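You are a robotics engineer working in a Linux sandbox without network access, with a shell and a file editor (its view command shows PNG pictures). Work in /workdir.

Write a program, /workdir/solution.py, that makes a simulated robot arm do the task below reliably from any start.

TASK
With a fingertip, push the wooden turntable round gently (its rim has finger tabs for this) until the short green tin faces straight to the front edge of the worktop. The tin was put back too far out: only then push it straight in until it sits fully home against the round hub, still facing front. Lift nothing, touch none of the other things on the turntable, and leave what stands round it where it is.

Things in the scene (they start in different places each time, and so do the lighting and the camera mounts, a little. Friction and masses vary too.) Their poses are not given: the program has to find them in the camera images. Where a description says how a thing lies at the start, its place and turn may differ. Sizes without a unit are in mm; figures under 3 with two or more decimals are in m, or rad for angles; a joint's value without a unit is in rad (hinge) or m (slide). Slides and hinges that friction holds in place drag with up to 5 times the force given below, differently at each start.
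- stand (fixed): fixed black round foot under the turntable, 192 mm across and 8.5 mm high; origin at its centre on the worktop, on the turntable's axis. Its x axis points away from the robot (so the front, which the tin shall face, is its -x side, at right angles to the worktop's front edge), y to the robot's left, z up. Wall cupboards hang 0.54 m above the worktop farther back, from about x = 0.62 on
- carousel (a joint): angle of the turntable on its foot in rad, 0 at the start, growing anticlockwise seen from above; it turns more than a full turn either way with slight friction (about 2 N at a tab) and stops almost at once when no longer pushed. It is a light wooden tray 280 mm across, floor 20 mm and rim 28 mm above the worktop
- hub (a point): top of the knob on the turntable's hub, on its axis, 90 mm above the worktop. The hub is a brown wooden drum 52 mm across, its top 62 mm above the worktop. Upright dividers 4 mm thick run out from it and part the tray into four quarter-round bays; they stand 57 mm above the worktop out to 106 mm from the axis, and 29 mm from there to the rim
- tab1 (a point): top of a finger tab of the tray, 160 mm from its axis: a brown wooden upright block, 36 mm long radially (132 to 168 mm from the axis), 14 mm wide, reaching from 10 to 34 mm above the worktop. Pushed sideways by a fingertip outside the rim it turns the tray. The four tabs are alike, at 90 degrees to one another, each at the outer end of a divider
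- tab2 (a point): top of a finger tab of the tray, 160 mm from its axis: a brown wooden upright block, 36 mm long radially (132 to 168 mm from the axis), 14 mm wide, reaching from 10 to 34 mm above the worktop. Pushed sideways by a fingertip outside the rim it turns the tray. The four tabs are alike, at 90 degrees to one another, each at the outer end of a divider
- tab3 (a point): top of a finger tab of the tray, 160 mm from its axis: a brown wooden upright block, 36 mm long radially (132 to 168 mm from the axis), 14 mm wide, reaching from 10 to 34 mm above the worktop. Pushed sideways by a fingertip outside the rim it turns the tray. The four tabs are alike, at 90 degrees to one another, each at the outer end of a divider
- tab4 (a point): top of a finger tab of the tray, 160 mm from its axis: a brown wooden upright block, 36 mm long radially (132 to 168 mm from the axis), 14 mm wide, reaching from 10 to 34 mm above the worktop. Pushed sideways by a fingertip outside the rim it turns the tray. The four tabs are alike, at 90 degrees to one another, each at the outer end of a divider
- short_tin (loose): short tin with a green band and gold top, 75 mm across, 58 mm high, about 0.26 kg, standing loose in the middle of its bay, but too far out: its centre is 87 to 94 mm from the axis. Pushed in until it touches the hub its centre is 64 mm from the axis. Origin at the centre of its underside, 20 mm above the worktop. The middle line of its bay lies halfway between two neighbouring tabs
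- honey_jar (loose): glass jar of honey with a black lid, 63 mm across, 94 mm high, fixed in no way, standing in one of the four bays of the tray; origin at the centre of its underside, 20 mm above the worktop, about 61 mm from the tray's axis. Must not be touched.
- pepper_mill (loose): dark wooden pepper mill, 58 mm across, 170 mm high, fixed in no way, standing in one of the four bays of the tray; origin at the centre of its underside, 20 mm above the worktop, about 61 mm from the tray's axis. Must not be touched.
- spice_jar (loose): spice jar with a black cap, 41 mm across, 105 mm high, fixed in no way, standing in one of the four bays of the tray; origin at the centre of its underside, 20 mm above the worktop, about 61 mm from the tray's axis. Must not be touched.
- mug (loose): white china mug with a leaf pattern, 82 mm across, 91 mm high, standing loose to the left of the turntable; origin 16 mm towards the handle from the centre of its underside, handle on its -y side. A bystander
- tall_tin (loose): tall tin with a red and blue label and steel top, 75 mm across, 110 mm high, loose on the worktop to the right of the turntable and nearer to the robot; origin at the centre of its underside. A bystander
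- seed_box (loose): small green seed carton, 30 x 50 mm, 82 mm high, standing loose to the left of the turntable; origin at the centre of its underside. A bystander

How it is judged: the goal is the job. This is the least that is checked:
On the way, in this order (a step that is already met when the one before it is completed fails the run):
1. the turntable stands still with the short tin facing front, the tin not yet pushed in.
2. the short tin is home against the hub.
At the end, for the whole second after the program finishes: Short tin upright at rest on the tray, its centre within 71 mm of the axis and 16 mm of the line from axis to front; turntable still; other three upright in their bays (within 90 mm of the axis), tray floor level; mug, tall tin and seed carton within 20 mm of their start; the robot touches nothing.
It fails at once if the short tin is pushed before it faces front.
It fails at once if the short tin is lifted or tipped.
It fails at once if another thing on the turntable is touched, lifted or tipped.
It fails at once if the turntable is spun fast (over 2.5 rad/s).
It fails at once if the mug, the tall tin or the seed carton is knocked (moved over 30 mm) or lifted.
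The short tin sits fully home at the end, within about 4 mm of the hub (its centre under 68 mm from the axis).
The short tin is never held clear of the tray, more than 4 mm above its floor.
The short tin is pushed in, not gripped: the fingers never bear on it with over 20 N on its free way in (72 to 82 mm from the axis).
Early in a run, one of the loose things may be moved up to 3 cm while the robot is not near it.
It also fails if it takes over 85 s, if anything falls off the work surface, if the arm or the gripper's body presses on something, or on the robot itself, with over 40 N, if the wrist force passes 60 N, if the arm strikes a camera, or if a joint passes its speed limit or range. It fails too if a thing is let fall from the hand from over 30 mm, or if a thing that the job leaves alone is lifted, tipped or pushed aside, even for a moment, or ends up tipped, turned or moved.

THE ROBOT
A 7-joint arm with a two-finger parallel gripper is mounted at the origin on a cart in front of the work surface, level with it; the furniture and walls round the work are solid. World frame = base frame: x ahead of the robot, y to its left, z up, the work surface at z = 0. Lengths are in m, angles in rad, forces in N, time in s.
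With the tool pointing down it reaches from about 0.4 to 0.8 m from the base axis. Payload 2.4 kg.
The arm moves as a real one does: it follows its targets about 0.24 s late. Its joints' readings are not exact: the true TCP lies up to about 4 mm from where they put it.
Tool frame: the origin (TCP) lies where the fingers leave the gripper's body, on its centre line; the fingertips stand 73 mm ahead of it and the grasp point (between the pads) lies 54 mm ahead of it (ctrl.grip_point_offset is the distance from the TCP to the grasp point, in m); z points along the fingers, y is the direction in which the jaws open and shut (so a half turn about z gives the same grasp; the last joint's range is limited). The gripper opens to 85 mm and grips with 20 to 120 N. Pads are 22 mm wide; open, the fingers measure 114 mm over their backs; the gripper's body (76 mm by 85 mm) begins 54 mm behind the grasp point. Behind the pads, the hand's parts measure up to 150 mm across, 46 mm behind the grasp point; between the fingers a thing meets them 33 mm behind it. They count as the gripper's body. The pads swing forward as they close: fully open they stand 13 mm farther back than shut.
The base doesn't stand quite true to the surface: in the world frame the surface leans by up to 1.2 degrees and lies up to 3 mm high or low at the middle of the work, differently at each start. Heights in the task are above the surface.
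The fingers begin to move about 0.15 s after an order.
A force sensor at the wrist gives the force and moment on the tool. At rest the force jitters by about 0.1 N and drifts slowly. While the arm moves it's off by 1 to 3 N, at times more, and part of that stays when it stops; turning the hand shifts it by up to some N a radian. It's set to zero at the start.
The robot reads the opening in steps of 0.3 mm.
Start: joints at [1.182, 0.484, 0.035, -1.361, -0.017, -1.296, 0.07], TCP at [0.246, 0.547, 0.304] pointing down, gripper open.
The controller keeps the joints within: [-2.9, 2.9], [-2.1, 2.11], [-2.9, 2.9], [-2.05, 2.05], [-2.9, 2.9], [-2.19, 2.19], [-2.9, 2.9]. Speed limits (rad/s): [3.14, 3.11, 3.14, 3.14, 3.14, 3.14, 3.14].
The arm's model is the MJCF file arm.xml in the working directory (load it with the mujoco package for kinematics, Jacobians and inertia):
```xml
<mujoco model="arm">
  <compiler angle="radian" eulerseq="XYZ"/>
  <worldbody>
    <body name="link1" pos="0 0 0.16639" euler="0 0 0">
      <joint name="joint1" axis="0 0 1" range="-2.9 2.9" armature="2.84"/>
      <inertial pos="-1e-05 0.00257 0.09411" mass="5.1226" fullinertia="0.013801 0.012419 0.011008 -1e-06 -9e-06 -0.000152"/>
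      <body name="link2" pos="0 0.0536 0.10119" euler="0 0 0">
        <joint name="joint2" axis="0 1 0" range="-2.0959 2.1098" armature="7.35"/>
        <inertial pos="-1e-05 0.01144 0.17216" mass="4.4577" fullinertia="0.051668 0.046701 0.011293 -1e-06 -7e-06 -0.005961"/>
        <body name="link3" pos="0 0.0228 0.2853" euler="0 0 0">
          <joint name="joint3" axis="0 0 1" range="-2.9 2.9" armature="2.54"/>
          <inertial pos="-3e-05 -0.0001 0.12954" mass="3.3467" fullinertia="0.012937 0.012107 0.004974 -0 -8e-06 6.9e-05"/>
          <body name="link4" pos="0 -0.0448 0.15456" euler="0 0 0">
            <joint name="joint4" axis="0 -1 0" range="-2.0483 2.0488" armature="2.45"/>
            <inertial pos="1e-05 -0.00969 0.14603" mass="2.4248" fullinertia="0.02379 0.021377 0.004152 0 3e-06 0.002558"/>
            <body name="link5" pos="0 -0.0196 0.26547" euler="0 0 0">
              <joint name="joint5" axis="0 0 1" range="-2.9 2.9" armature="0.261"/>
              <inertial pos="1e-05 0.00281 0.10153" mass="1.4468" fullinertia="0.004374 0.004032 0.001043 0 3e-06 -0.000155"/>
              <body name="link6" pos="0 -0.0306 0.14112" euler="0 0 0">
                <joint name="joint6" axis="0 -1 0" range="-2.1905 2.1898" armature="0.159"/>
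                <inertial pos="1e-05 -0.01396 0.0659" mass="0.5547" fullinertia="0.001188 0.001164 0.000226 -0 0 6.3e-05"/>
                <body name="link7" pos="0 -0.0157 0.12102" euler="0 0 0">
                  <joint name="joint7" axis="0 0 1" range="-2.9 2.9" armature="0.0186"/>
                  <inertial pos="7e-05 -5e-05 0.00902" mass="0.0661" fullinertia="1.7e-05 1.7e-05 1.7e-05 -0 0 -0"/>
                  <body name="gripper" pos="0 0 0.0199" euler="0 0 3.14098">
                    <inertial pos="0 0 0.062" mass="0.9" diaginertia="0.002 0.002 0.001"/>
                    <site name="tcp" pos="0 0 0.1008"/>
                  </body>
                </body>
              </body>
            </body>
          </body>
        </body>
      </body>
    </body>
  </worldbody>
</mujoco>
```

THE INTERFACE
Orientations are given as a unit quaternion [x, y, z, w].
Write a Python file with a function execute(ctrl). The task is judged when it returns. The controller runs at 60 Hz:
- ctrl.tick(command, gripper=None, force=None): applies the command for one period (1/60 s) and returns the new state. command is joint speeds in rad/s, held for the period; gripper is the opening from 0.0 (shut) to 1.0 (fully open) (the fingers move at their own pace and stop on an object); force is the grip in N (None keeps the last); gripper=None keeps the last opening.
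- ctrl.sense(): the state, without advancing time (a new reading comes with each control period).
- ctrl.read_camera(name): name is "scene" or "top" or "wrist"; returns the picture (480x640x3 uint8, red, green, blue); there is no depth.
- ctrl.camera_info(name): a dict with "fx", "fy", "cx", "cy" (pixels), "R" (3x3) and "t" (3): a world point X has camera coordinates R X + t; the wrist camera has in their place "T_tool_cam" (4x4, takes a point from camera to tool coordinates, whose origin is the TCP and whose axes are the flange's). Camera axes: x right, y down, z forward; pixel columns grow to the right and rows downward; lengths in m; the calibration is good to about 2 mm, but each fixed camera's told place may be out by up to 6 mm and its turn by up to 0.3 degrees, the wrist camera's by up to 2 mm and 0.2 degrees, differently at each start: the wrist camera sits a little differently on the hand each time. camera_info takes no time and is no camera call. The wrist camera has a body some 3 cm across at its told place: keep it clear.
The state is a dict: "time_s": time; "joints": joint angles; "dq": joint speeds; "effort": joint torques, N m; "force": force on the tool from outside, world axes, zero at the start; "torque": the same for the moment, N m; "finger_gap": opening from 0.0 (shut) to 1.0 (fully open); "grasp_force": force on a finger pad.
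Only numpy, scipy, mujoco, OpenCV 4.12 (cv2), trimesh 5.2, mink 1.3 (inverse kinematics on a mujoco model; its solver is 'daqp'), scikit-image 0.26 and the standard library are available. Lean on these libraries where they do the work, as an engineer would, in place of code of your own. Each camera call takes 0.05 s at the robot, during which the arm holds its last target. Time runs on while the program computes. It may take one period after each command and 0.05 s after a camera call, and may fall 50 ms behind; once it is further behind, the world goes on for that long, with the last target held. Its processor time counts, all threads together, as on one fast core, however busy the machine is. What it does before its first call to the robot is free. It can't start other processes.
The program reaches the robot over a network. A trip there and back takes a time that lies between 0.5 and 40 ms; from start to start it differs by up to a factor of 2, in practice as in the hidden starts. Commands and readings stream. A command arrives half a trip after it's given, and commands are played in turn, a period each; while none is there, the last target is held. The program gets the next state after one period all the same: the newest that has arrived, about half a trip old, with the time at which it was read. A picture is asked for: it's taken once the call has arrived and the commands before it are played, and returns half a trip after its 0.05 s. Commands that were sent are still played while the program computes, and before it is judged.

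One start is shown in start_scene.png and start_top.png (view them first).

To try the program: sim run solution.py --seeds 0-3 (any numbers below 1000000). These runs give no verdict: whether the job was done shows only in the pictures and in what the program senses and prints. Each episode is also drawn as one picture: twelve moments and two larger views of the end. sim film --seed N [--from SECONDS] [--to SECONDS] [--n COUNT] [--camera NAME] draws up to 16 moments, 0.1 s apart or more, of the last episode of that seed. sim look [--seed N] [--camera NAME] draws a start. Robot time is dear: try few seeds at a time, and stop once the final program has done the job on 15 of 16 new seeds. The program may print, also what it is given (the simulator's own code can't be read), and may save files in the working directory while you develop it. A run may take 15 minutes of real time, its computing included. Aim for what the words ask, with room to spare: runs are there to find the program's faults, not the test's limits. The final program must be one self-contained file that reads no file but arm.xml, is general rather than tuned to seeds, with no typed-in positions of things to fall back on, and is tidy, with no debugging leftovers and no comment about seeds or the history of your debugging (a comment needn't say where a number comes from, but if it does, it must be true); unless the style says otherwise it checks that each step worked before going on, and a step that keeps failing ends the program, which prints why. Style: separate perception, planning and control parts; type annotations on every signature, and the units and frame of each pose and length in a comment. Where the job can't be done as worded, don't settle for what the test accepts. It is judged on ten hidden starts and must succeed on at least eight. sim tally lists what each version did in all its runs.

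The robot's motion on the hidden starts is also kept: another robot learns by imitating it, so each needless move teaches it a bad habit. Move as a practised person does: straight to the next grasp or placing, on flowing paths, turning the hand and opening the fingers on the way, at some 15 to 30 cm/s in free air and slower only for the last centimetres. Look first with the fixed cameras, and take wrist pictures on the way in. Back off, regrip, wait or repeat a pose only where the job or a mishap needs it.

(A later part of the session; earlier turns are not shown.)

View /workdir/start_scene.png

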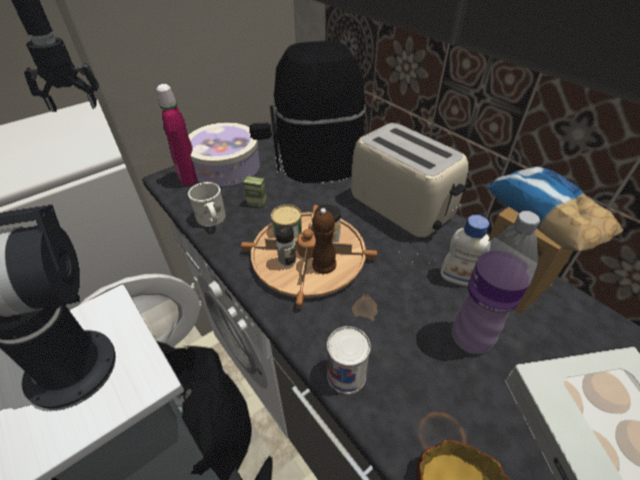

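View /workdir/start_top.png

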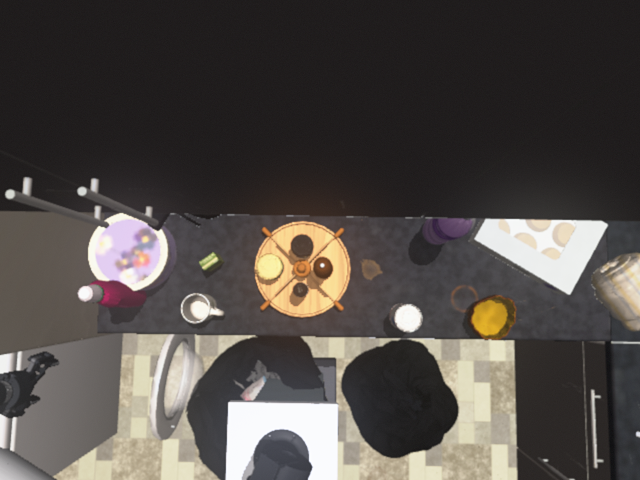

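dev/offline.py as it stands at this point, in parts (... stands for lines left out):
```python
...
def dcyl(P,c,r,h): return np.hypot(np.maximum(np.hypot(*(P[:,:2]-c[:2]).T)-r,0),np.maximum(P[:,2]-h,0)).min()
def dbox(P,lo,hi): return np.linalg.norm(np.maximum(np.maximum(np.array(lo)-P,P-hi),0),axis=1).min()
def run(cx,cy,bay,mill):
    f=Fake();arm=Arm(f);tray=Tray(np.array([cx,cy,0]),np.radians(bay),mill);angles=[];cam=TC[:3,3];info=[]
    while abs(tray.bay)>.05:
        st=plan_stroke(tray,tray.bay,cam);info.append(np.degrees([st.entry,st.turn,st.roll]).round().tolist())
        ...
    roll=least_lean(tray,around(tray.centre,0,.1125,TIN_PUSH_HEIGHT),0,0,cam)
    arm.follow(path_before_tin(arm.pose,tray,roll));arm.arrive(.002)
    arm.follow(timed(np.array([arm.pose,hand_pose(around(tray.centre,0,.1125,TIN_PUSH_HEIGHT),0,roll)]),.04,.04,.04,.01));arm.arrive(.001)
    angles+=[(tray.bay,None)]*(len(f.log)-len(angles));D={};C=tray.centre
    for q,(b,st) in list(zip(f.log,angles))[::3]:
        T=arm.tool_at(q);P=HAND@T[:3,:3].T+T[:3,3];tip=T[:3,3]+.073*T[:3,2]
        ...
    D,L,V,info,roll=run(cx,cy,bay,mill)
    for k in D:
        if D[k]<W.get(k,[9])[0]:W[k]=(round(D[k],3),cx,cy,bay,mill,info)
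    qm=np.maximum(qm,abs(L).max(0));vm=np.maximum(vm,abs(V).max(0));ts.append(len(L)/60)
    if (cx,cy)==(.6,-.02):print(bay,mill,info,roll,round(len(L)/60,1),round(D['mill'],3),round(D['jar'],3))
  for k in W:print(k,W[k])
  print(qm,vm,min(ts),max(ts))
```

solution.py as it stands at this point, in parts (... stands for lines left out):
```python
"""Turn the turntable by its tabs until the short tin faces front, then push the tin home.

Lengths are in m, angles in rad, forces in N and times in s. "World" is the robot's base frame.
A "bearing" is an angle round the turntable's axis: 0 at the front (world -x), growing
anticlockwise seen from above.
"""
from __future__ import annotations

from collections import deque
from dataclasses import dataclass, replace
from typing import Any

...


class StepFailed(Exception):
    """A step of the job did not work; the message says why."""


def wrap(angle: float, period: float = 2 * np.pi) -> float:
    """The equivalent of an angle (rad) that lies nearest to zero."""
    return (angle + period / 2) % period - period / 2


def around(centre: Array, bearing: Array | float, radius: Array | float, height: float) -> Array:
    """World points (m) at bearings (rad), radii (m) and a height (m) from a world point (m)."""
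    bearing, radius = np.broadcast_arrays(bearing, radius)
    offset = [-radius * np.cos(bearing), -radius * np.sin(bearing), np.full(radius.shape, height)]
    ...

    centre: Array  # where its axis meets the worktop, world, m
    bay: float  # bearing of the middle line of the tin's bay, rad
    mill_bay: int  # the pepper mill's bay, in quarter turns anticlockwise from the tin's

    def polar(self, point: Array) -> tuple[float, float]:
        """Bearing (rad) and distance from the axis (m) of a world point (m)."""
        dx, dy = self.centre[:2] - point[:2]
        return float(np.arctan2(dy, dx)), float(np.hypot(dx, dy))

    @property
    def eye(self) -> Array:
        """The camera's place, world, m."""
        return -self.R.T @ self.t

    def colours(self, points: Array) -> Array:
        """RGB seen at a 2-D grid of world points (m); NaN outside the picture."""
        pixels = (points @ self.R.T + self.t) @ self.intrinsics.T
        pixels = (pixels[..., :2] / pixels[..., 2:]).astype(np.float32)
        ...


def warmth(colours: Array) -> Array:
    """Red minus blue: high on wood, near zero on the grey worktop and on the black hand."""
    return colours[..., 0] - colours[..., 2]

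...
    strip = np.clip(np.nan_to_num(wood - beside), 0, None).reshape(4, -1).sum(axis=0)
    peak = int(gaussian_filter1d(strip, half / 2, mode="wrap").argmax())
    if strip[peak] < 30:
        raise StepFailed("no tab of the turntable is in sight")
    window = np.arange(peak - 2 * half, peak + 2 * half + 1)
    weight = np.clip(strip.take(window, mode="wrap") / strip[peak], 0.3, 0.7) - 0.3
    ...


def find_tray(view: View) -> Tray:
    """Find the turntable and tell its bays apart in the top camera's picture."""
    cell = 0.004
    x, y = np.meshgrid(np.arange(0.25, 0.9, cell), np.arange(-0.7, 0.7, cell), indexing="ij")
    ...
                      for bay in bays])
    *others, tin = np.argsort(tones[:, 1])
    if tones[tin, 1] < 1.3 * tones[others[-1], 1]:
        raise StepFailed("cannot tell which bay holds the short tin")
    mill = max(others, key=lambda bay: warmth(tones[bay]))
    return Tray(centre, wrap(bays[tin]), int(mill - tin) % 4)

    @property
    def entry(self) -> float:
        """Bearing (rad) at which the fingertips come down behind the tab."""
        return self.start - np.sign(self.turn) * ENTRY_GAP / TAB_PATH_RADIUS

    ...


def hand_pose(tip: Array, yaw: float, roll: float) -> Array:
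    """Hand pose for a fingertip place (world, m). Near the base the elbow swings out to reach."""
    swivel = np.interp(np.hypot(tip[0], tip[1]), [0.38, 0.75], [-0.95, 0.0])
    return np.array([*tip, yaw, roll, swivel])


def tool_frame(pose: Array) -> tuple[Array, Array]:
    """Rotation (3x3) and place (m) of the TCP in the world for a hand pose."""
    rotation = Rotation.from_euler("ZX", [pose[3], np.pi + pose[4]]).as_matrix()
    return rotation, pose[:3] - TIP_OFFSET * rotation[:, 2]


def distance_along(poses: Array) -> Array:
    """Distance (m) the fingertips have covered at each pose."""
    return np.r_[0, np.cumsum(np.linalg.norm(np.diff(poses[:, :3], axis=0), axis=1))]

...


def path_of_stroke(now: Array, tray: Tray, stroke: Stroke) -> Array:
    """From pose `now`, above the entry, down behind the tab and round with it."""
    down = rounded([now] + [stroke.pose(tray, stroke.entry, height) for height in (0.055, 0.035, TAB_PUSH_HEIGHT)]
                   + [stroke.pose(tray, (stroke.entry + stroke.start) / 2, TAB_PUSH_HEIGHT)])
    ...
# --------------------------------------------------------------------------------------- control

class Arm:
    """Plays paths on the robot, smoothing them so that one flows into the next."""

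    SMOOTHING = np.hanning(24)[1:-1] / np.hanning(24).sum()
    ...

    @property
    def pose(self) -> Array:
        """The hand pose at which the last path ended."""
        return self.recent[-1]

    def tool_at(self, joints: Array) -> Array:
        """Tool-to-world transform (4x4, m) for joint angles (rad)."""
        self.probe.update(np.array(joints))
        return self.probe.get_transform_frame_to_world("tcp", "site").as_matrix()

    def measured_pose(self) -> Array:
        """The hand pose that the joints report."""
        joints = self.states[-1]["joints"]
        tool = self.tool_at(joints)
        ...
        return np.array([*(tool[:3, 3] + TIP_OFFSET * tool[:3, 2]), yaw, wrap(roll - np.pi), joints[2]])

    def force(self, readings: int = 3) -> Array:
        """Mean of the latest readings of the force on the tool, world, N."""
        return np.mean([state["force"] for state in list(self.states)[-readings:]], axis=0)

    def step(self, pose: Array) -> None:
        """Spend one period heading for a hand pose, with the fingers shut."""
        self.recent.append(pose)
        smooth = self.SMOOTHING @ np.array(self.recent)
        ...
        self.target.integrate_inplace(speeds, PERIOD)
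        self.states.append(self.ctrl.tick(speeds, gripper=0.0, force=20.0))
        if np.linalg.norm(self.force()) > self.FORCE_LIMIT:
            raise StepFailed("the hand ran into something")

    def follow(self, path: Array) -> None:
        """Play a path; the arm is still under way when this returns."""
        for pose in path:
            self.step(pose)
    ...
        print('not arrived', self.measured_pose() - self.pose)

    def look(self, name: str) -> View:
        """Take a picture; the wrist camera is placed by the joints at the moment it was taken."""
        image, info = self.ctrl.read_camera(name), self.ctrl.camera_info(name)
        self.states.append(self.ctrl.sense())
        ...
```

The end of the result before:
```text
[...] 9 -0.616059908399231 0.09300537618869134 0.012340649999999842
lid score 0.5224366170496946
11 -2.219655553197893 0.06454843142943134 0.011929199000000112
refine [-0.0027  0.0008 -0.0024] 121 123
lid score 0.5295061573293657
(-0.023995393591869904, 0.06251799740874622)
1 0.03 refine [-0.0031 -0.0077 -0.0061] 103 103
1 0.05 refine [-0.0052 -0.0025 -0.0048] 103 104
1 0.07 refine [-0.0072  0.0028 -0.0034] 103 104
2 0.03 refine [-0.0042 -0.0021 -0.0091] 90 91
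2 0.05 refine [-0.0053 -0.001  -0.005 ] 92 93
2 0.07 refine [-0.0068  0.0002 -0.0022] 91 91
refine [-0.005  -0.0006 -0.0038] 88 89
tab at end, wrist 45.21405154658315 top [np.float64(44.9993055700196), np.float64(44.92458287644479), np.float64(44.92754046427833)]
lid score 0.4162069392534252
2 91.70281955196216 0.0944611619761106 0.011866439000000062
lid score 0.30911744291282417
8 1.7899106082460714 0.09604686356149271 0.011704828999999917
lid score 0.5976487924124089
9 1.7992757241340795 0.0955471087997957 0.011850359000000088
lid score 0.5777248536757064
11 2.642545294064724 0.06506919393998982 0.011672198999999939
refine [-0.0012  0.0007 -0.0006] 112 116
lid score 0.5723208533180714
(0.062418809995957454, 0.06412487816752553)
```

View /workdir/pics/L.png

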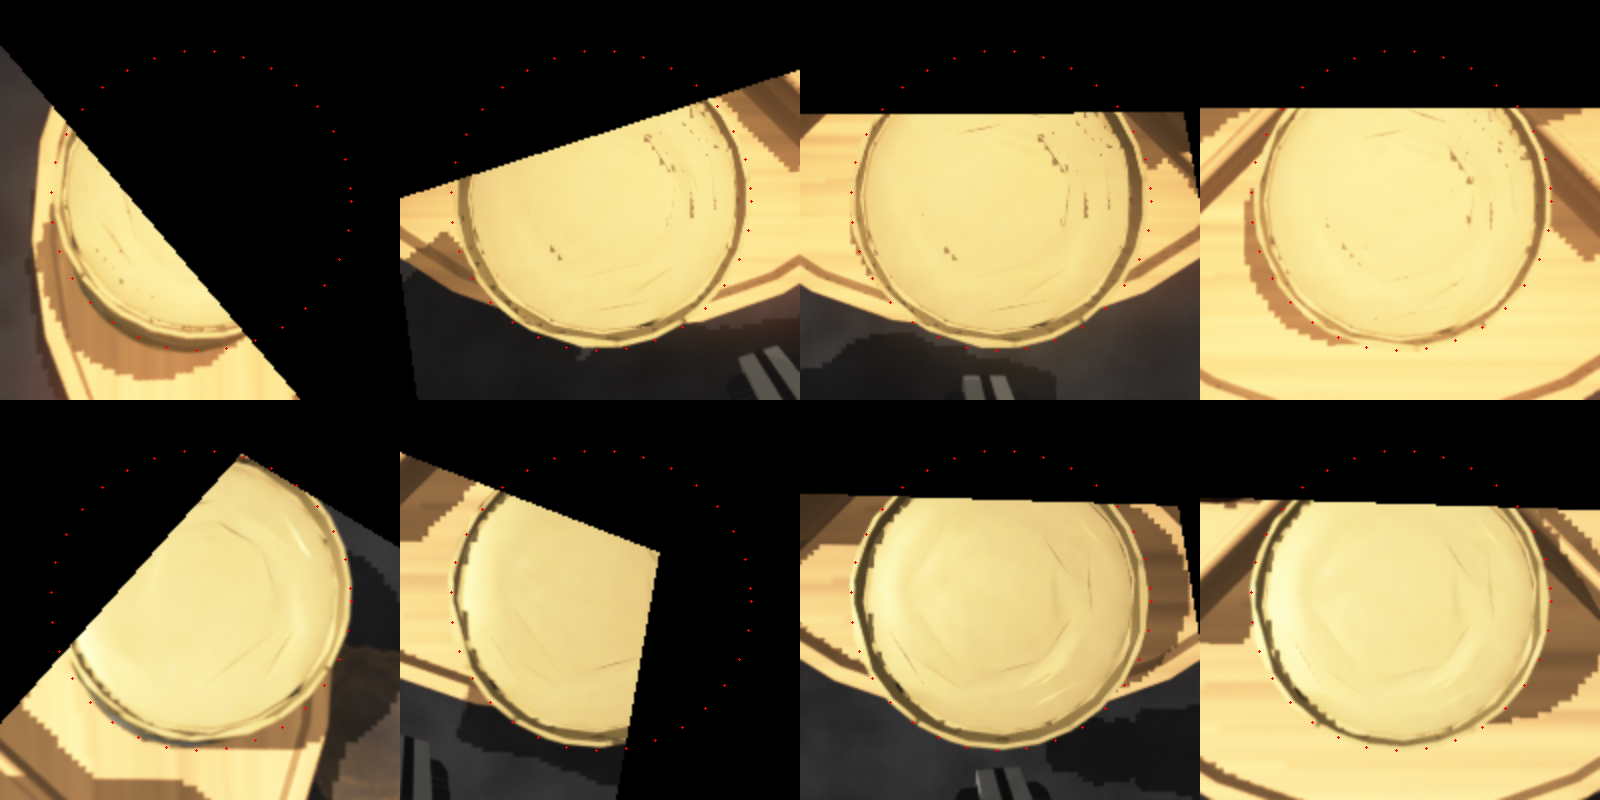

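```bash
cd /workdir; cat > solution.py <<'E'
"""Turn the turntable by its tabs until the short tin faces front, then push the tin home.

The top camera finds the turntable and the tin's bay. The shut fingertips come down behind the tab
ahead of the tin and carry it round; a long turn takes two strokes. They then slide the tin in until
the wrist feels the hub. Wrist pictures taken on the way aim each push and check its result.

Lengths are in m, angles in rad, forces in N and times in s. "World" is the robot's base frame.
A "bearing" is an angle round the turntable's axis: 0 at the front (world -x), growing
anticlockwise seen from above.
"""
from __future__ import annotations

from collections import deque
from dataclasses import dataclass, replace
from typing import Any, Callable

import cv2
import mink
import mujoco
import numpy as np
from scipy.interpolate import BSpline
from scipy.ndimage import gaussian_filter1d
from scipy.optimize import least_squares
from scipy.signal import correlate
from scipy.spatial.transform import Rotation

Array = np.ndarray
QUARTER = np.pi / 2

# Sizes of the things, m. Heights count from the worktop.
RIM_RADIUS, RIM_HEIGHT = 0.140, 0.028
TAB_HALF_WIDTH, TAB_HEIGHT = 0.007, 0.034
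TIN_RADIUS, TIN_HEIGHT, LID_SEAM_RADIUS = 0.0375, 0.078, 0.035
MILL_RADIUS, MILL_HEIGHT = 0.029, 0.190
JAR_RADIUS, JAR_HEIGHT = 0.0315, 0.125  # encloses both the honey jar and the spice jar
# Distances of their centres from the turntable's axis, m.
TIN_OUT, TIN_HOME, OTHERS_OUT = 0.0905, 0.064, 0.061


class StepFailed(Exception):
    """A step of the job did not work; the message says why."""


class Collision(Exception):
    """The hand met something it should not have met."""


def wrap(angle: float, period: float = 2 * np.pi) -> float:
    """The equivalent of an angle (rad) that lies nearest to zero."""
    return (angle + period / 2) % period - period / 2


def around(centre: Array, bearing: Array | float, radius: Array | float, height: float) -> Array:
    """World points (m) at bearings (rad), radii (m) and a height (m) from a world point (m)."""
    bearing, radius = np.broadcast_arrays(bearing, radius)
    offset = [-radius * np.cos(bearing), -radius * np.sin(bearing), np.full(radius.shape, height)]
    return centre + np.stack(offset, axis=-1)


@dataclass(frozen=True)
class Tray:
    """What is known about the turntable and the things on it."""

    centre: Array  # where its axis meets the worktop, world, m
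    bay: float  # bearing of the middle line of the tin's bay, rad
    mill_bay: int  # the pepper mill's bay, in quarter turns anticlockwise from the tin's
    tin_bearing: float  # rad
    tin_distance: float  # of the tin's centre from the axis, m

    @property
    def lid(self) -> Array:
        """Centre of the tin's lid, world, m."""
        return around(self.centre, self.tin_bearing, self.tin_distance, TIN_HEIGHT)

    def polar(self, point: Array) -> tuple[float, float]:
        """Bearing (rad) and distance from the axis (m) of a world point (m)."""
        dx, dy = self.centre[:2] - point[:2]
        return float(np.arctan2(dy, dx)), float(np.hypot(dx, dy))

    def turned(self, turn: float) -> Tray:
        """The same after an anticlockwise turn (rad)."""
        return replace(self, bay=wrap(self.bay + turn), tin_bearing=wrap(self.tin_bearing + turn))


# -------------------------------------------------------------------------------------- perception

@dataclass(frozen=True)
class View:
    """A picture with its camera's geometry: a world point X (m) is at R X + t in the camera."""

    image: Array  # rows x columns x RGB
    intrinsics: Array  # 3x3, pixels
    R: Array
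    t: Array

    @property
    def eye(self) -> Array:
        """The camera's place, world, m."""
        return -self.R.T @ self.t

    def colours(self, points: Array) -> Array:
        """RGB seen at a 2-D grid of world points (m); NaN outside the picture."""
        pixels = (points @ self.R.T + self.t) @ self.intrinsics.T
        pixels = (pixels[..., :2] / pixels[..., 2:]).astype(np.float32)
        colours = cv2.remap(self.image, pixels, None, cv2.INTER_LINEAR).astype(np.float32)
        last = np.array(self.image.shape[1::-1]) - 2
        colours[((pixels < 1) | (pixels > last)).any(axis=-1)] = np.nan
        return colours


def warmth(colours: Array) -> Array:
    """Red minus blue: high on wood, near zero on the grey worktop and on the black hand."""
    return colours[..., 0] - colours[..., 2]


def rim_points(view: View, centre: Array, search: float) -> Array:
    """World points (m), at most one per degree, where wood gives way to worktop within `search`
    (m) of the rim expected round `centre` (world, m)."""
    bearings = np.radians(np.arange(360))
    radii = RIM_RADIUS + np.arange(-search, search, 0.0005)
    colours = view.colours(around(centre, bearings[:, None], radii, RIM_HEIGHT))
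    fall = np.nan_to_num(-gaussian_filter1d(colours[..., 0], 2.0, axis=1, order=1, mode="nearest"))
    edge = np.clip(fall.argmax(axis=1), 8, len(radii) - 9)
    rays = np.arange(len(bearings))
    inside, outside = colours[rays, edge - 6], colours[rays, edge + 8]
    good = (warmth(inside) > 30) & (outside[:, 0] < 0.55 * inside[:, 0])
    return around(centre, bearings[good], radii[edge[good]], RIM_HEIGHT)


def fit_rim(points: Array, centre: Array, tolerance: float, needed: int) -> tuple[Array, float]:
    """Middle (world xy, m) and radius (m) of the circle through rim points (world, m), starting
    from `centre` (world, m). At least `needed` of them must lie within `tolerance` (m) of it."""
    def misfit(circle: Array) -> Array:
        return np.linalg.norm(points[:, :2] - circle[:2], axis=1) - circle[2]

    if len(points) < needed:
        raise StepFailed("too little of the turntable's rim is in sight")
    circle = np.append(centre[:2], RIM_RADIUS)
    for scale in (4 * tolerance, tolerance / 2):
        circle = least_squares(misfit, circle, loss="cauchy", f_scale=scale, x_scale=0.001,
                               max_nfev=15).x
    if np.sum(np.abs(misfit(circle)) < tolerance) < needed or abs(circle[2] - RIM_RADIUS) > 0.01:
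        raise StepFailed("the edges in the picture do not fit the turntable's rim")
    return circle[:2], float(circle[2])


def tab_bearing(view: View, centre: Array) -> float:
    """Bearing (rad) of the tabs, up to a quarter turn, round `centre` (world, m)."""
    step = np.radians(0.25)
    bearings = np.arange(1440) * step
    radii = RIM_RADIUS + np.linspace(0.008, 0.022, 8)
    wood = warmth(view.colours(around(centre, bearings[:, None], radii, TAB_HEIGHT))).mean(axis=1)
    wood = gaussian_filter1d(wood, 1.5, mode="wrap")
    half = round(TAB_HALF_WIDTH / radii.mean() / step)
    # A tab is a strip of wood with no wood on either side.
    beside = np.maximum(np.roll(wood, 2 * half), np.roll(wood, -2 * half))
    strip = np.clip(np.nan_to_num(wood - beside), 0, None).reshape(4, -1).sum(axis=0)
    peak = int(gaussian_filter1d(strip, half / 2, mode="wrap").argmax())
    if strip[peak] < 20:
        raise StepFailed("no tab of the turntable is in sight")
    window = np.arange(peak - 2 * half, peak + 2 * half + 1)
    weight = np.clip(strip.take(window, mode="wrap") / strip[peak], 0.3, 0.7) - 0.3
    return float(np.average(window, weights=weight) * step)


def find_tray(view: View) -> Tray:
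    """Find the turntable and tell its bays apart in the top camera's picture."""
    cell = 0.004  # m
    x, y = np.meshgrid(np.arange(0.25, 0.9, cell), np.arange(-0.7, 0.7, cell), indexing="ij")
    plane = np.stack([x, y, np.full_like(x, RIM_HEIGHT)], axis=-1)  # the arm's reach, world, m
    colours = np.nan_to_num(view.colours(plane))
    wood = ((warmth(colours) > 40) & (colours[..., 0] > 110)).astype(np.float32)
    beyond_rim = np.hypot(*np.mgrid[-42:43, -42:43]) * cell - RIM_RADIUS
    ring = -np.sign(beyond_rim) * (np.abs(beyond_rim) < 0.02)
    match = cv2.filter2D(wood, -1, ring.astype(np.float32), borderType=cv2.BORDER_CONSTANT)
    centre = plane.reshape(-1, 3)[match.argmax()] * [1, 1, 0]
    centre[:2], _ = fit_rim(rim_points(view, centre, 0.014), centre, 0.002, 120)

    # Near the hub three bays show a black lid or the dark brown mill; the tin's bay is bright.
    bays = tab_bearing(view, centre) + QUARTER * (np.arange(4) + 0.5)
    fan, radii = np.linspace(-0.2, 0.2, 7)[:, None], np.linspace(0.046, 0.060, 6)
    tones = np.array([np.median(view.colours(around(centre, bay + fan, radii, 0.11)), axis=(0, 1))
                      for bay in bays])
    *others, tin = np.argsort(tones[:, 1])
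    if tones[tin, 1] < 1.3 * tones[others[-1], 1]:
        raise StepFailed("cannot tell which bay holds the short tin")
    mill = others[int(warmth(tones[others]).argmax())]
    return Tray(centre, wrap(bays[tin]), int(mill - tin) % 4, wrap(bays[tin]), TIN_OUT)


def locate_axis(view: View, tray: Tray) -> Tray:
    """Place the turntable's axis and the worktop's height as the wrist camera sees them."""
    points = rim_points(view, tray.centre, 0.025)
    # Leave out what may be the outline of the tin's lid.
    rays = points - view.eye
    level_with_lid = view.eye + rays * (tray.lid[2] - view.eye[2]) / rays[:, 2:]
    points = points[np.linalg.norm(level_with_lid - tray.lid, axis=1) > TIN_RADIUS + 0.008]
    middle, radius = fit_rim(points, tray.centre, 0.001, 45)
    # The rim's size is known, so its apparent size tells how far from the camera it really is.
    apparent = np.append(middle, tray.centre[2] + RIM_HEIGHT)
    centre = view.eye + (apparent - view.eye) * RIM_RADIUS / radius - [0, 0, RIM_HEIGHT]
    if np.linalg.norm(centre - tray.centre) > 0.03:
        raise StepFailed("the turntable is not where it was seen before")
    return replace(tray, centre=centre)


def locate_tin(view: View, tray: Tray) -> Tray:
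    """Place the tin as the wrist camera sees it. Its lid has nearly the colour of the tray, so it
    is found by the ring of edges along its seam."""
    cell, ring_cells, search_cells = 0.0005, 80, 70  # m, cells, cells
    reach = ring_cells + search_cells
    x, y = np.mgrid[-reach:reach + 1, -reach:reach + 1] * cell
    plane = tray.lid + np.stack([x, y, np.zeros_like(x)], axis=-1)  # world, m
    shade = np.log(cv2.GaussianBlur(view.colours(plane).mean(axis=-1), (5, 5), 0.8) + 20)
    along_x, along_y = np.gradient(shade)
    slope = np.nan_to_num(along_x + 1j * along_y)
    edges = slope ** 2 / (np.abs(slope) ** 2 + 0.015 ** 2)  # squared: either sign counts the same
    spoke = (x + 1j * y)[search_cells:-search_cells, search_cells:-search_cells]
    ring = np.exp(-0.5 * ((np.abs(spoke) - LID_SEAM_RADIUS) / 0.0012) ** 2)
    match = correlate(edges, ring * np.exp(2j * np.angle(spoke)) / ring.sum(), "valid", "fft").real
    if match.max() < 0.22:
        raise StepFailed("the wrist camera does not show the short tin")
    lid = plane[ring_cells:-ring_cells, ring_cells:-ring_cells].reshape(-1, 3)[match.argmax()]
    bearing, distance = tray.polar(lid)
    return replace(tray, tin_bearing=bearing, tin_distance=distance)


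def locate_axis_and_tin(view: View, tray: Tray) -> Tray:
    """Place both from one wrist picture, so that the camera's errors cancel between them."""
    return locate_tin(view, locate_axis(view, tray))


def confirm_turn(view: View, tray: Tray) -> Tray:
    """Check in a wrist picture that the tab stands where the stroke should have left it."""
    error = wrap(tab_bearing(view, tray.centre) - tray.bay - QUARTER / 2, QUARTER)
    if abs(error) > np.radians(6):
        raise StepFailed(f"the tab is {np.degrees(error):.0f} degrees from where it should be")
    return tray


# ---------------------------------------------------------------------------------------- planning
# A hand pose is [x, y, z, yaw, roll, swivel]: the shut fingertips' place (world, m); the heading of
# the tool's x axis about world z (rad); the tilt from straight down about that axis (rad); and the
# angle of joint 3 (rad), which swings the elbow. With yaw equal to the fingertips' bearing, the
# wrist camera is on the hub's side of the hand. A path is an array of poses, one per period.

PERIOD = 1 / 60  # s
TIP_OFFSET = 0.073  # fingertips ahead of the TCP, m
FINGER_RADIUS = 0.011  # from the tool's centre line to the sides of the shut fingertips, m
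CAMERA_RADIUS, CAMERA_ROOM = 0.021, 0.030  # the wrist camera's body and the gap it is given, m
RING_RADIUS = 0.161  # the fingertips' circle round the axis, outside the rim, m
TAB_PUSH_HEIGHT, TIN_PUSH_HEIGHT = 0.018, 0.046  # fingertips above the worktop, m
LOOK_HEIGHT, HOVER_HEIGHT, PASS_HEIGHT = 0.075, 0.125, 0.205  # fingertips above the worktop, m
ENTRY_GAP = 0.014  # from the fingertips to the tab as they come down, m
TIN_REACH = TIN_RADIUS + FINGER_RADIUS  # from the tin's centre to the fingertips that touch it, m
WORK_SECTOR = np.radians(105)  # the hand keeps within this bearing, away from the cupboards
FREE_SPEED, NEAR_SPEED, TURN_SPEED, TOUCH_SPEED, SEAT_SPEED = 0.28, 0.15, 0.13, 0.04, 0.012  # m/s
YAW_SPEED = 1.3  # rad/s


@dataclass(frozen=True)
class Stroke:
    """One push on one tab, during which the hand turns with the tray."""

    start: float  # bearing of the fingertips when they meet the tab, rad
    turn: float  # how far the tray is turned, anticlockwise, rad
    lean: float  # the hand rolls and yaws by this to keep the wrist camera clear, rad

    @property
    def entry(self) -> float:
        """Bearing (rad) at which the fingertips come down behind the tab."""
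        return self.start - np.copysign(ENTRY_GAP / RING_RADIUS, self.turn)

    def pose(self, tray: Tray, bearing: float, height: float) -> Array:
        """Hand pose on the ring at a bearing (rad) and a height above the worktop (m)."""
        tip = around(tray.centre, bearing, RING_RADIUS, height)
        return hand_pose(tip, bearing - self.lean, self.lean)


def hand_pose(tip: Array, yaw: float, roll: float) -> Array:
    """Hand pose for a fingertip place (world, m). Near the base the elbow swings out to reach."""
    swivel = np.interp(np.hypot(tip[0], tip[1]), [0.38, 0.75], [-0.95, 0.0])
    return np.array([*tip, yaw, roll, swivel])


def facing_hub(tray: Tray, bearing: float, distance: float, height: float, roll: float) -> Array:
    """Hand pose at a bearing (rad), a distance from the axis (m) and a height above the worktop
    (m), with the flat of the fingers towards the hub."""
    return hand_pose(around(tray.centre, bearing, distance, height), bearing, roll)


def tool_frame(pose: Array) -> tuple[Array, Array]:
    """Rotation (3x3) and place (m) of the TCP in the world for a hand pose."""
    rotation = Rotation.from_euler("ZX", [pose[3], np.pi + pose[4]]).as_matrix()
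    return rotation, pose[:3] - TIP_OFFSET * rotation[:, 2]


def camera_room(tray: Tray, pose: Array, camera: Array) -> float:
    """Gap (m) from the wrist camera (at `camera`, tool frame, m) to the mill and the two jars."""
    rotation, tcp = tool_frame(pose)
    eye = tcp + rotation @ camera  # world, m
    gaps = []
    for bay in (1, 2, 3):
        is_mill = bay == tray.mill_bay
        radius, height = (MILL_RADIUS, MILL_HEIGHT) if is_mill else (JAR_RADIUS, JAR_HEIGHT)
        offset = eye - around(tray.centre, tray.bay + bay * QUARTER, OTHERS_OUT, height)
        gaps.append(np.hypot(max(np.hypot(*offset[:2]) - radius, 0), max(offset[2], 0)))
    return min(gaps) - CAMERA_RADIUS


def least_lean(tray: Tray, pose: Array, camera: Array, may_yaw: bool) -> float:
    """The smallest lean (rad) from an upright hand pose that gives the wrist camera (at `camera`,
    tool frame, m) its room. The hand rolls by it and, if it may, yaws back by it too."""
    leans = sorted(np.radians(np.arange(-12, 13, 2)), key=abs)
    rooms = [camera_room(tray, pose + [0, 0, 0, -lean * may_yaw, lean, 0], camera) for lean in leans]
    return leans[int(np.minimum(rooms, CAMERA_ROOM).argmax())]


def plan_stroke(tray: Tray, camera: Array) -> Stroke:
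    """The next stroke that brings the tin to the front the short way round; `camera` is the wrist
    camera's place (tool frame, m)."""
    turn = -tray.tin_bearing
    sense = np.copysign(1.0, turn)
    tab = tray.tin_bearing + wrap(tray.bay - tray.tin_bearing) + sense * QUARTER / 2
    start = tab - sense * (TAB_HALF_WIDTH + FINGER_RADIUS) / RING_RADIUS
    if abs(Stroke(start, turn, 0.0).entry) > WORK_SECTOR:
        # The tab ahead of the tin is too far back: the next one does all but the last quarter turn.
        start, turn = start + sense * QUARTER, turn - sense * QUARTER
    upright = facing_hub(tray, start, RING_RADIUS, TAB_PUSH_HEIGHT, 0.0)
    lean = least_lean(tray, upright, camera, may_yaw=True)
    # Yawed, the fingers meet the tab with a corner; leaning over it, they meet its top edge.
    corner = FINGER_RADIUS * abs(np.sin(lean))
    overhang = (TAB_HEIGHT - TAB_PUSH_HEIGHT) * max(sense * np.tan(lean), 0)
    return Stroke(start - sense * (corner + overhang) / RING_RADIUS, turn, lean)


def rounded(corners: list[Array]) -> Array:
    """Closely spaced points along the smooth curve that the corners steer."""
    knots = np.r_[0, 0, np.linspace(0, 1, len(corners) - 1), 1, 1]
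    return BSpline(knots, np.array(corners), 2)(np.linspace(0, 1, 150))


def distance_along(poses: Array) -> Array:
    """Distance (m) the fingertips have covered at each pose."""
    return np.r_[0, np.cumsum(np.linalg.norm(np.diff(poses[:, :3], axis=0), axis=1))]


def timed(poses: Array, first: float, cruise: float, last: float, ramp: float = 0.03) -> Array:
    """Path through closely spaced poses at a speed (m/s) that goes from `first` to `cruise` to
    `last`, each change taking the distance `ramp` (m)."""
    covered = distance_along(poses)
    speed = np.minimum(np.interp(covered, [0, ramp], [first, cruise]),
                       np.interp(covered[-1] - covered, [0, ramp], [last, cruise]))
    steps = np.maximum(np.diff(covered) / speed[1:], np.abs(np.diff(poses[:, 3])) / YAW_SPEED)
    times = np.r_[0, np.cumsum(steps)]
    ticks = np.linspace(0, times[-1], int(times[-1] / PERIOD) + 2)[1:]
    return np.stack([np.interp(ticks, times, column) for column in poses.T], axis=1)


def path_to_ring(now: Array, tray: Tray, goal: Array) -> Array:
    """From pose `now` round the outside of the tray and down to pose `goal` on the ring."""
    (bearing, distance), (goal_bearing, _) = tray.polar(now), tray.polar(goal)
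    if distance > 2 * RING_RADIUS:
        # From afar: along the worktop's front, high past the mill, lower towards the cupboards.
        corners = [now[:3], np.array([now[0] + 0.07, (now[1] + tray.centre[1]) / 2, now[2]])]
        passing = [via for via in np.radians([35, 70]) if via < goal_bearing - 0.25]
        heights = np.interp(np.abs([*passing, goal_bearing]), np.radians([35, 80]),
                            [PASS_HEIGHT, HOVER_HEIGHT])
    else:
        # From the ring: straight up until the wrist camera is above the mill, then over the tabs.
        lift = np.array([0, 0, tray.centre[2] + HOVER_HEIGHT - now[2]])
        corners = [now[:3] + share * lift for share in (0, 0.5, 1)]
        passing = np.linspace(bearing, goal_bearing, 2 + int(2 * abs(goal_bearing - bearing)))[1:-1]
        heights = np.full(len(passing) + 1, HOVER_HEIGHT)
    corners += [around(tray.centre, via, RING_RADIUS + 0.015, z) for via, z in zip(passing, heights)]
    corners += [np.append(goal[:2], tray.centre[2] + heights[-1]), goal[:3]]
    tips = rounded(corners)
    covered = distance_along(tips * [1, 1, 0])
    shares = covered / covered[-1]
    turns = now[3:5] + shares[:, None] * (goal - now)[3:5]
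    poses = np.array([hand_pose(tip, yaw, roll) for tip, (yaw, roll) in zip(tips, turns)])
    poses[:, 5] += (now[5] - poses[0, 5]) * (1 - shares)
    return timed(poses, NEAR_SPEED, FREE_SPEED, NEAR_SPEED, ramp=0.12)


def path_of_stroke(now: Array, tray: Tray, stroke: Stroke) -> Array:
    """From pose `now`, above the entry, down behind the tab and round with it."""
    heights = np.linspace(LOOK_HEIGHT, TAB_PUSH_HEIGHT, 4)[1:]
    down = rounded([now] + [stroke.pose(tray, stroke.entry, height) for height in heights]
                   + [stroke.pose(tray, stroke.start, TAB_PUSH_HEIGHT)])
    arc = np.array([stroke.pose(tray, stroke.start + turned, TAB_PUSH_HEIGHT)
                    for turned in np.linspace(0, stroke.turn, 60)])
    return np.vstack([timed(down, NEAR_SPEED, NEAR_SPEED, 0.7 * TOUCH_SPEED, ramp=0.05),
                      timed(arc, TOUCH_SPEED, TURN_SPEED, TOUCH_SPEED)])


def path_before_tin(now: Array, tray: Tray, camera: Array) -> Array:
    """From pose `now` along the outside of the rim to a place just short of the tin, leaning for
    the push as the wrist camera (at `camera`, tool frame, m) needs."""
    seated = facing_hub(tray, tray.tin_bearing, TIN_HOME + TIN_REACH, TIN_PUSH_HEIGHT, 0.0)
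    roll = least_lean(tray, seated, camera, may_yaw=False)
    bearings = tray.tin_bearing + np.array([0.7, 0.3, 0, 0]) * (tray.polar(now)[0] - tray.tin_bearing)
    distances = RING_RADIUS + np.array([0.003, 0.005, 0.003, -0.007])
    corners = [facing_hub(tray, bearing, distance, TIN_PUSH_HEIGHT, roll)
               for bearing, distance in zip(bearings, distances)]
    return timed(rounded([now] + corners), 2 * TOUCH_SPEED, NEAR_SPEED, TOUCH_SPEED)


def paths_of_push(now: Array, tray: Tray) -> tuple[Array, Array]:
    """From pose `now` straight through the tin's centre towards the axis: the slide to just short
    of home, and the slow rest, which reaches past home and is to be cut short by feel."""
    short_of_tin = min(tray.tin_distance + 0.006, tray.polar(now)[1] - TIN_REACH)
    lined_up, nearly_home, past_home = (
        facing_hub(tray, tray.tin_bearing, distance + TIN_REACH, TIN_PUSH_HEIGHT, now[4])
        for distance in (short_of_tin, TIN_HOME + 0.004, TIN_HOME - 0.014))
    slide = np.vstack([np.linspace(now, lined_up, 10), np.linspace(lined_up, nearly_home, 30)])
    return (timed(slide, TOUCH_SPEED, TOUCH_SPEED, SEAT_SPEED, ramp=0.006),
            timed(np.array([nearly_home, past_home]), SEAT_SPEED, SEAT_SPEED, SEAT_SPEED))


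def path_off_tin(now: Array, tray: Tray) -> Array:
    """From pose `now` straight back off the tin, then up to where the rim is in sight."""
    bearing, distance = tray.polar(now)
    corners = [facing_hub(tray, bearing, distance + back, height, now[4]) for back, height in
               ((0.012, TIN_PUSH_HEIGHT), (0.028, TIN_PUSH_HEIGHT), (0.030, 0.11))]
    return timed(rounded([now] + corners), 2 * TOUCH_SPEED, NEAR_SPEED, 2 * TOUCH_SPEED)


def path_out_of_view(now: Array, tray: Tray, lookout: Array) -> Array:
    """From pose `now` on the ring back to pose `lookout`, where the arm hides nothing."""
    raised = np.r_[now[:2], tray.centre[2] + LOOK_HEIGHT, now[3:]]
    return np.vstack([timed(np.array([now, raised]), NEAR_SPEED, NEAR_SPEED, NEAR_SPEED),
                      path_to_ring(lookout, tray, raised)[::-1], lookout])


# ----------------------------------------------------------------------------------------- control

SMOOTHING = np.hanning(24)[1:-1] / np.hanning(24).sum()  # weights of the latest poses
SETTLE_TIME = 0.45  # from the end of a path until the hand has all but stopped, s
PICTURE_AGE = 0.055  # a picture is this much older than the reading that follows it, s
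COLLISION_FORCE, HUB_FORCE = 28.0, 4.0  # N
FRONT_TOLERANCE = np.radians(5)
HOME_TOLERANCE = 0.003  # m
ATTEMPTS = 3


class Arm:
    """Plays paths on the robot, smoothing them so that one flows into the next."""

    def __init__(self, ctrl: Any) -> None:
        self.ctrl = ctrl
        model = mujoco.MjModel.from_xml_path("arm.xml")
        self.target = mink.Configuration(model)  # the joint targets given so far
        self.probe = mink.Configuration(model)  # for the kinematics of measured joints
        self.tool_task = mink.FrameTask("tcp", "site", position_cost=1.0, orientation_cost=0.3)
        self.elbow_task = mink.PostureTask(model, cost=[0, 0, 0.02, 0, 0, 0, 0])
        self.limits = [mink.ConfigurationLimit(model, min_distance_from_limits=0.02),
                       mink.VelocityLimit(model, {f"joint{i}": 2.5 for i in range(1, 8)})]
        self.camera_to_tool = np.array(ctrl.camera_info("wrist")["T_tool_cam"])  # 4x4, m
        self.camera = self.camera_to_tool[:3, 3]  # the wrist camera's place, tool frame, m
        self.states = deque([ctrl.sense()], maxlen=30)
        self.target.update(np.array(self.states[-1]["joints"]))
        self.recent = deque([self.measured_pose()] * len(SMOOTHING), maxlen=len(SMOOTHING))

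    @property
    def pose(self) -> Array:
        """The hand pose at which the last path ended."""
        return self.recent[-1]

    def tool_at(self, joints: Array) -> Array:
        """Tool-to-world transform (4x4, m) for joint angles (rad)."""
        self.probe.update(np.array(joints))
        return self.probe.get_transform_frame_to_world("tcp", "site").as_matrix()

    def measured_pose(self) -> Array:
        """The hand pose that the joints report."""
        joints = self.states[-1]["joints"]
        tool = self.tool_at(joints)
        yaw, _, roll = Rotation.from_matrix(tool[:3, :3]).as_euler("ZYX")
        return np.array([*(tool[:3, 3] + TIP_OFFSET * tool[:3, 2]), yaw, wrap(roll - np.pi), joints[2]])

    def force(self, readings: int) -> Array:
        """Mean of the latest readings of the force on the tool, world, N."""
        return np.mean([state["force"] for state in list(self.states)[-readings:]], axis=0)

    def step(self, pose: Array) -> None:
        """Spend one period heading for a hand pose, with the fingers shut."""
        self.recent.append(pose)
        smooth = SMOOTHING @ np.array(self.recent)
        rotation, tcp = tool_frame(smooth)
        self.tool_task.set_target(
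            mink.SE3.from_rotation_and_translation(mink.SO3.from_matrix(rotation), tcp))
        self.elbow_task.set_target(np.full(7, smooth[5]))
        speeds = mink.solve_ik(self.target, [self.tool_task, self.elbow_task], PERIOD, "daqp",
                               damping=1e-6, limits=self.limits)
        self.target.integrate_inplace(speeds, PERIOD)
        self.states.append(self.ctrl.tick(speeds, gripper=0.0, force=20.0))

    def follow(self, path: Array) -> None:
        """Play a path; the arm is still under way when this returns."""
        for pose in path:
            self.step(pose)
            if np.linalg.norm(self.force(3)) > COLLISION_FORCE:
                self.recent.extend([self.measured_pose()] * len(SMOOTHING))
                for _ in SMOOTHING:
                    self.step(self.pose)
                raise Collision("the hand ran into something")

    def follow_until_blocked(self, path: Array) -> bool:
        """Play a straight path until the force against it has grown by HUB_FORCE; tell if it has."""
        back = (path[0] - path[-1])[:3] / np.linalg.norm((path[0] - path[-1])[:3])  # world
        sliding = self.force(20)
        for pose in path:
            self.step(pose)
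            if (self.force(4) - sliding) @ back > HUB_FORCE:
                return True
        return False

    def settle(self) -> None:
        """Let the arm catch up with the end of the last path."""
        self.follow(np.tile(self.pose, (round(SETTLE_TIME / PERIOD), 1)))

    def look(self, name: str) -> View:
        """Take a picture; the wrist camera is placed by the joints at the moment it was taken."""
        image, info = self.ctrl.read_camera(name), self.ctrl.camera_info(name)
        self.states.append(self.ctrl.sense())
        intrinsics = np.array([[info["fx"], 0, info["cx"]], [0, info["fy"], info["cy"]], [0, 0, 1]])
        if name != "wrist":
            return View(image, intrinsics, np.array(info["R"]), np.array(info["t"]))
        times = [state["time_s"] for state in self.states]
        joints = [np.interp(times[-1] - PICTURE_AGE, times, angles)
                  for angles in np.transpose([state["joints"] for state in self.states])]
        world_to_camera = np.linalg.inv(self.tool_at(joints) @ self.camera_to_tool)
        return View(image, intrinsics, world_to_camera[:3, :3], world_to_camera[:3, 3])

    def observe(self, perceive: Callable[[View, Tray], Tray], tray: Tray) -> Tray:
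        """Update `tray` from a wrist picture taken on the move or, failing that, at rest."""
        try:
            return perceive(self.look("wrist"), tray)
        except StepFailed as failure:
            print(f"looking again at rest: {failure}")
            self.settle()
            return perceive(self.look("wrist"), tray)


def push_tab(arm: Arm, tray: Tray) -> Tray:
    """Make one stroke and check that the tray has followed it."""
    stroke = plan_stroke(tray, arm.camera)
    arm.follow(path_to_ring(arm.pose, tray, stroke.pose(tray, stroke.entry, LOOK_HEIGHT)))
    tray = arm.observe(locate_axis, tray)
    arm.follow(path_of_stroke(arm.pose, tray, stroke))
    arm.settle()
    return arm.observe(confirm_turn, tray.turned(stroke.turn))


def turn_tin_to_front(arm: Arm, tray: Tray) -> Tray:
    """Make strokes until the tin is seen facing front. The hand ends just short of the tin."""
    for _ in range(ATTEMPTS):
        tray = push_tab(arm, tray)
        if abs(tray.tin_bearing) > FRONT_TOLERANCE:
            tray = push_tab(arm, tray)
        arm.follow(path_before_tin(arm.pose, tray, arm.camera))
        tray = arm.observe(locate_tin, tray)
        if abs(tray.tin_bearing) <= FRONT_TOLERANCE:
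            return tray
        print(f"the tin is still {np.degrees(tray.tin_bearing):.0f} degrees off the front")
    raise StepFailed("the tin does not come to face the front")


def find_and_turn(arm: Arm) -> Tray:
    """Find the turntable and turn it; after a mishap, get out of view and start afresh."""
    lookout = arm.pose
    for _ in range(ATTEMPTS):
        tray = None
        try:
            tray = find_tray(arm.look("top"))
            return turn_tin_to_front(arm, tray)
        except StepFailed as failure:
            print(f"turning failed: {failure}")
            if tray is not None:
                arm.follow(path_out_of_view(arm.pose, tray, lookout))
            arm.settle()
    raise StepFailed("the tin could not be turned to the front")


def push_tin_home(arm: Arm, tray: Tray) -> Tray:
    """Slide the tin in until the hub stops it, let go, and check by sight that it is home."""
    for attempt in range(ATTEMPTS):
        if attempt:
            arm.follow(path_before_tin(arm.pose, tray, arm.camera))
        slide, seat = paths_of_push(arm.pose, tray)
        arm.follow(slide)
        felt_hub = arm.follow_until_blocked(seat)
        arm.follow(path_off_tin(arm.measured_pose(), tray))
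        arm.settle()
        tray = arm.observe(locate_axis_and_tin, replace(tray, tin_distance=TIN_HOME))
        if felt_hub and tray.tin_distance < TIN_HOME + HOME_TOLERANCE:
            return tray
        print(f"not home: {1000 * tray.tin_distance:.0f} mm from the axis, hub felt: {felt_hub}")
    raise StepFailed("the tin does not go home against the hub")


def execute(ctrl: Any) -> None:
    """Do the job, or print why it could not be done."""
    arm = Arm(ctrl)
    try:
        tray = push_tin_home(arm, find_and_turn(arm))
    except (StepFailed, Collision) as failure:
        print(f"stopped: {failure}")
    else:
        aside = tray.tin_distance * abs(np.sin(tray.tin_bearing))
        print(f"done: the tin is {1000 * tray.tin_distance:.1f} mm from the axis "
              f"and {1000 * aside:.1f} mm from the line to the front")
E
python - <<'E'
s=open('dev/offline.py').read()
a=s.index("    f=Fake();arm=Arm(f)");b=s.index("    angles+=[(tray.bay,None)]*(len(f.log)-len(angles));D={}")
s=s[:a]+'''    f=Fake();arm=Arm(f);tray=Tray(np.array([cx,cy,0]),np.radians(bay),mill,np.radians(bay),.09);angles=[];cam=TC[:3,3];info=[]
    while abs(tray.bay)>.05:
        st=plan_stroke(tray,cam);info.append(np.degrees([st.entry,st.turn,st.lean]).round().tolist())
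        arm.follow(path_to_ring(arm.pose,tray,st.pose(tray,st.entry,LOOK_HEIGHT)));angles+=[(tray.bay,None)]*(len(f.log)-len(angles))
        arm.follow(path_of_stroke(arm.pose,tray,st));arm.settle();angles+=[(tray.bay,st)]*(len(f.log)-len(angles))
        tray=tray.turned(st.turn)
    arm.follow(path_before_tin(arm.pose,tray,cam));roll=arm.pose[4];a,b=paths_of_push(arm.pose,tray);arm.follow(a);arm.follow(b[:len(b)//3]);arm.settle()
    arm.follow(path_off_tin(arm.pose,tray));arm.settle()
'''+s[b:]
s=s.replace("qm=np.maximum","(abs(V).max()>2.3 or abs(L[:,3]).max()>2.02) and mill==1 and print('lim',cx,cy,bay,abs(V).max(0),abs(L[:,3]).max())\n    qm=np.maximum").replace("    if (cx,cy)==(.6,-.02):print","    if 0:print")
open('dev/offline.py','w').write(s)
E
python dev/offline.py
```

```text
lim 0.545 -0.02 -179 [1.076 0.509 0.674 0.665 0.587 0.561 2.321] 2.022745919016967
lim 0.545 -0.02 -140 [1.076 0.594 0.691 0.665 0.815 0.561 2.321] 2.021340019417437
mill (np.float64(0.019), 0.545, -0.175, -140, 1, [[-18.0, 50.0, 12.0], [-56.0, 90.0, 0.0]])
jar (np.float64(0.018), 0.545, -0.02, 179, 3, [[57.0, -89.0, -12.0], [57.0, -90.0, 10.0]])
tin (np.float64(0.019), 0.6, -0.175, 115, 3, [[82.0, -115.0, 10.0]])
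pink (np.float64(0.047), 0.6, -0.02, -136, 1, [[-102.0, 136.0, 0.0]])
purple (np.float64(0.01), 0.6, -0.175, 136, 3, [[103.0, -136.0, 10.0]])
white (np.float64(0.022), 0.6, -0.175, 136, 3, [[103.0, -136.0, 10.0]])
toaster (np.float64(0.066), 0.6, -0.02, 136, 3, [[103.0, -136.0, 10.0]])
fryer (np.float64(0.048), 0.6, -0.02, -136, 3, [[-102.0, 136.0, 0.0]])
cup (np.float64(0.019), 0.6, -0.175, 136, 3, [[103.0, -136.0, 10.0]])
mug (np.float64(0.013), 0.545, -0.02, -136, 1, [[-102.0, 136.0, 0.0]])
seed (np.float64(0.019), 0.545, -0.02, -136, 1, [[-102.0, 136.0, 0.0]])
tall (np.float64(0.056), 0.545, -0.02, -179, 1, [[-57.0, 89.0, 12.0], [-56.0, 90.0, 0.0]])
[1.437 1.078 1.019 2.028 1.141 1.454 2.289] [1.523 0.874 0.808 0.989 1.273 0.78  2.5  ] 9.283333333333333 17.166666666666668
```

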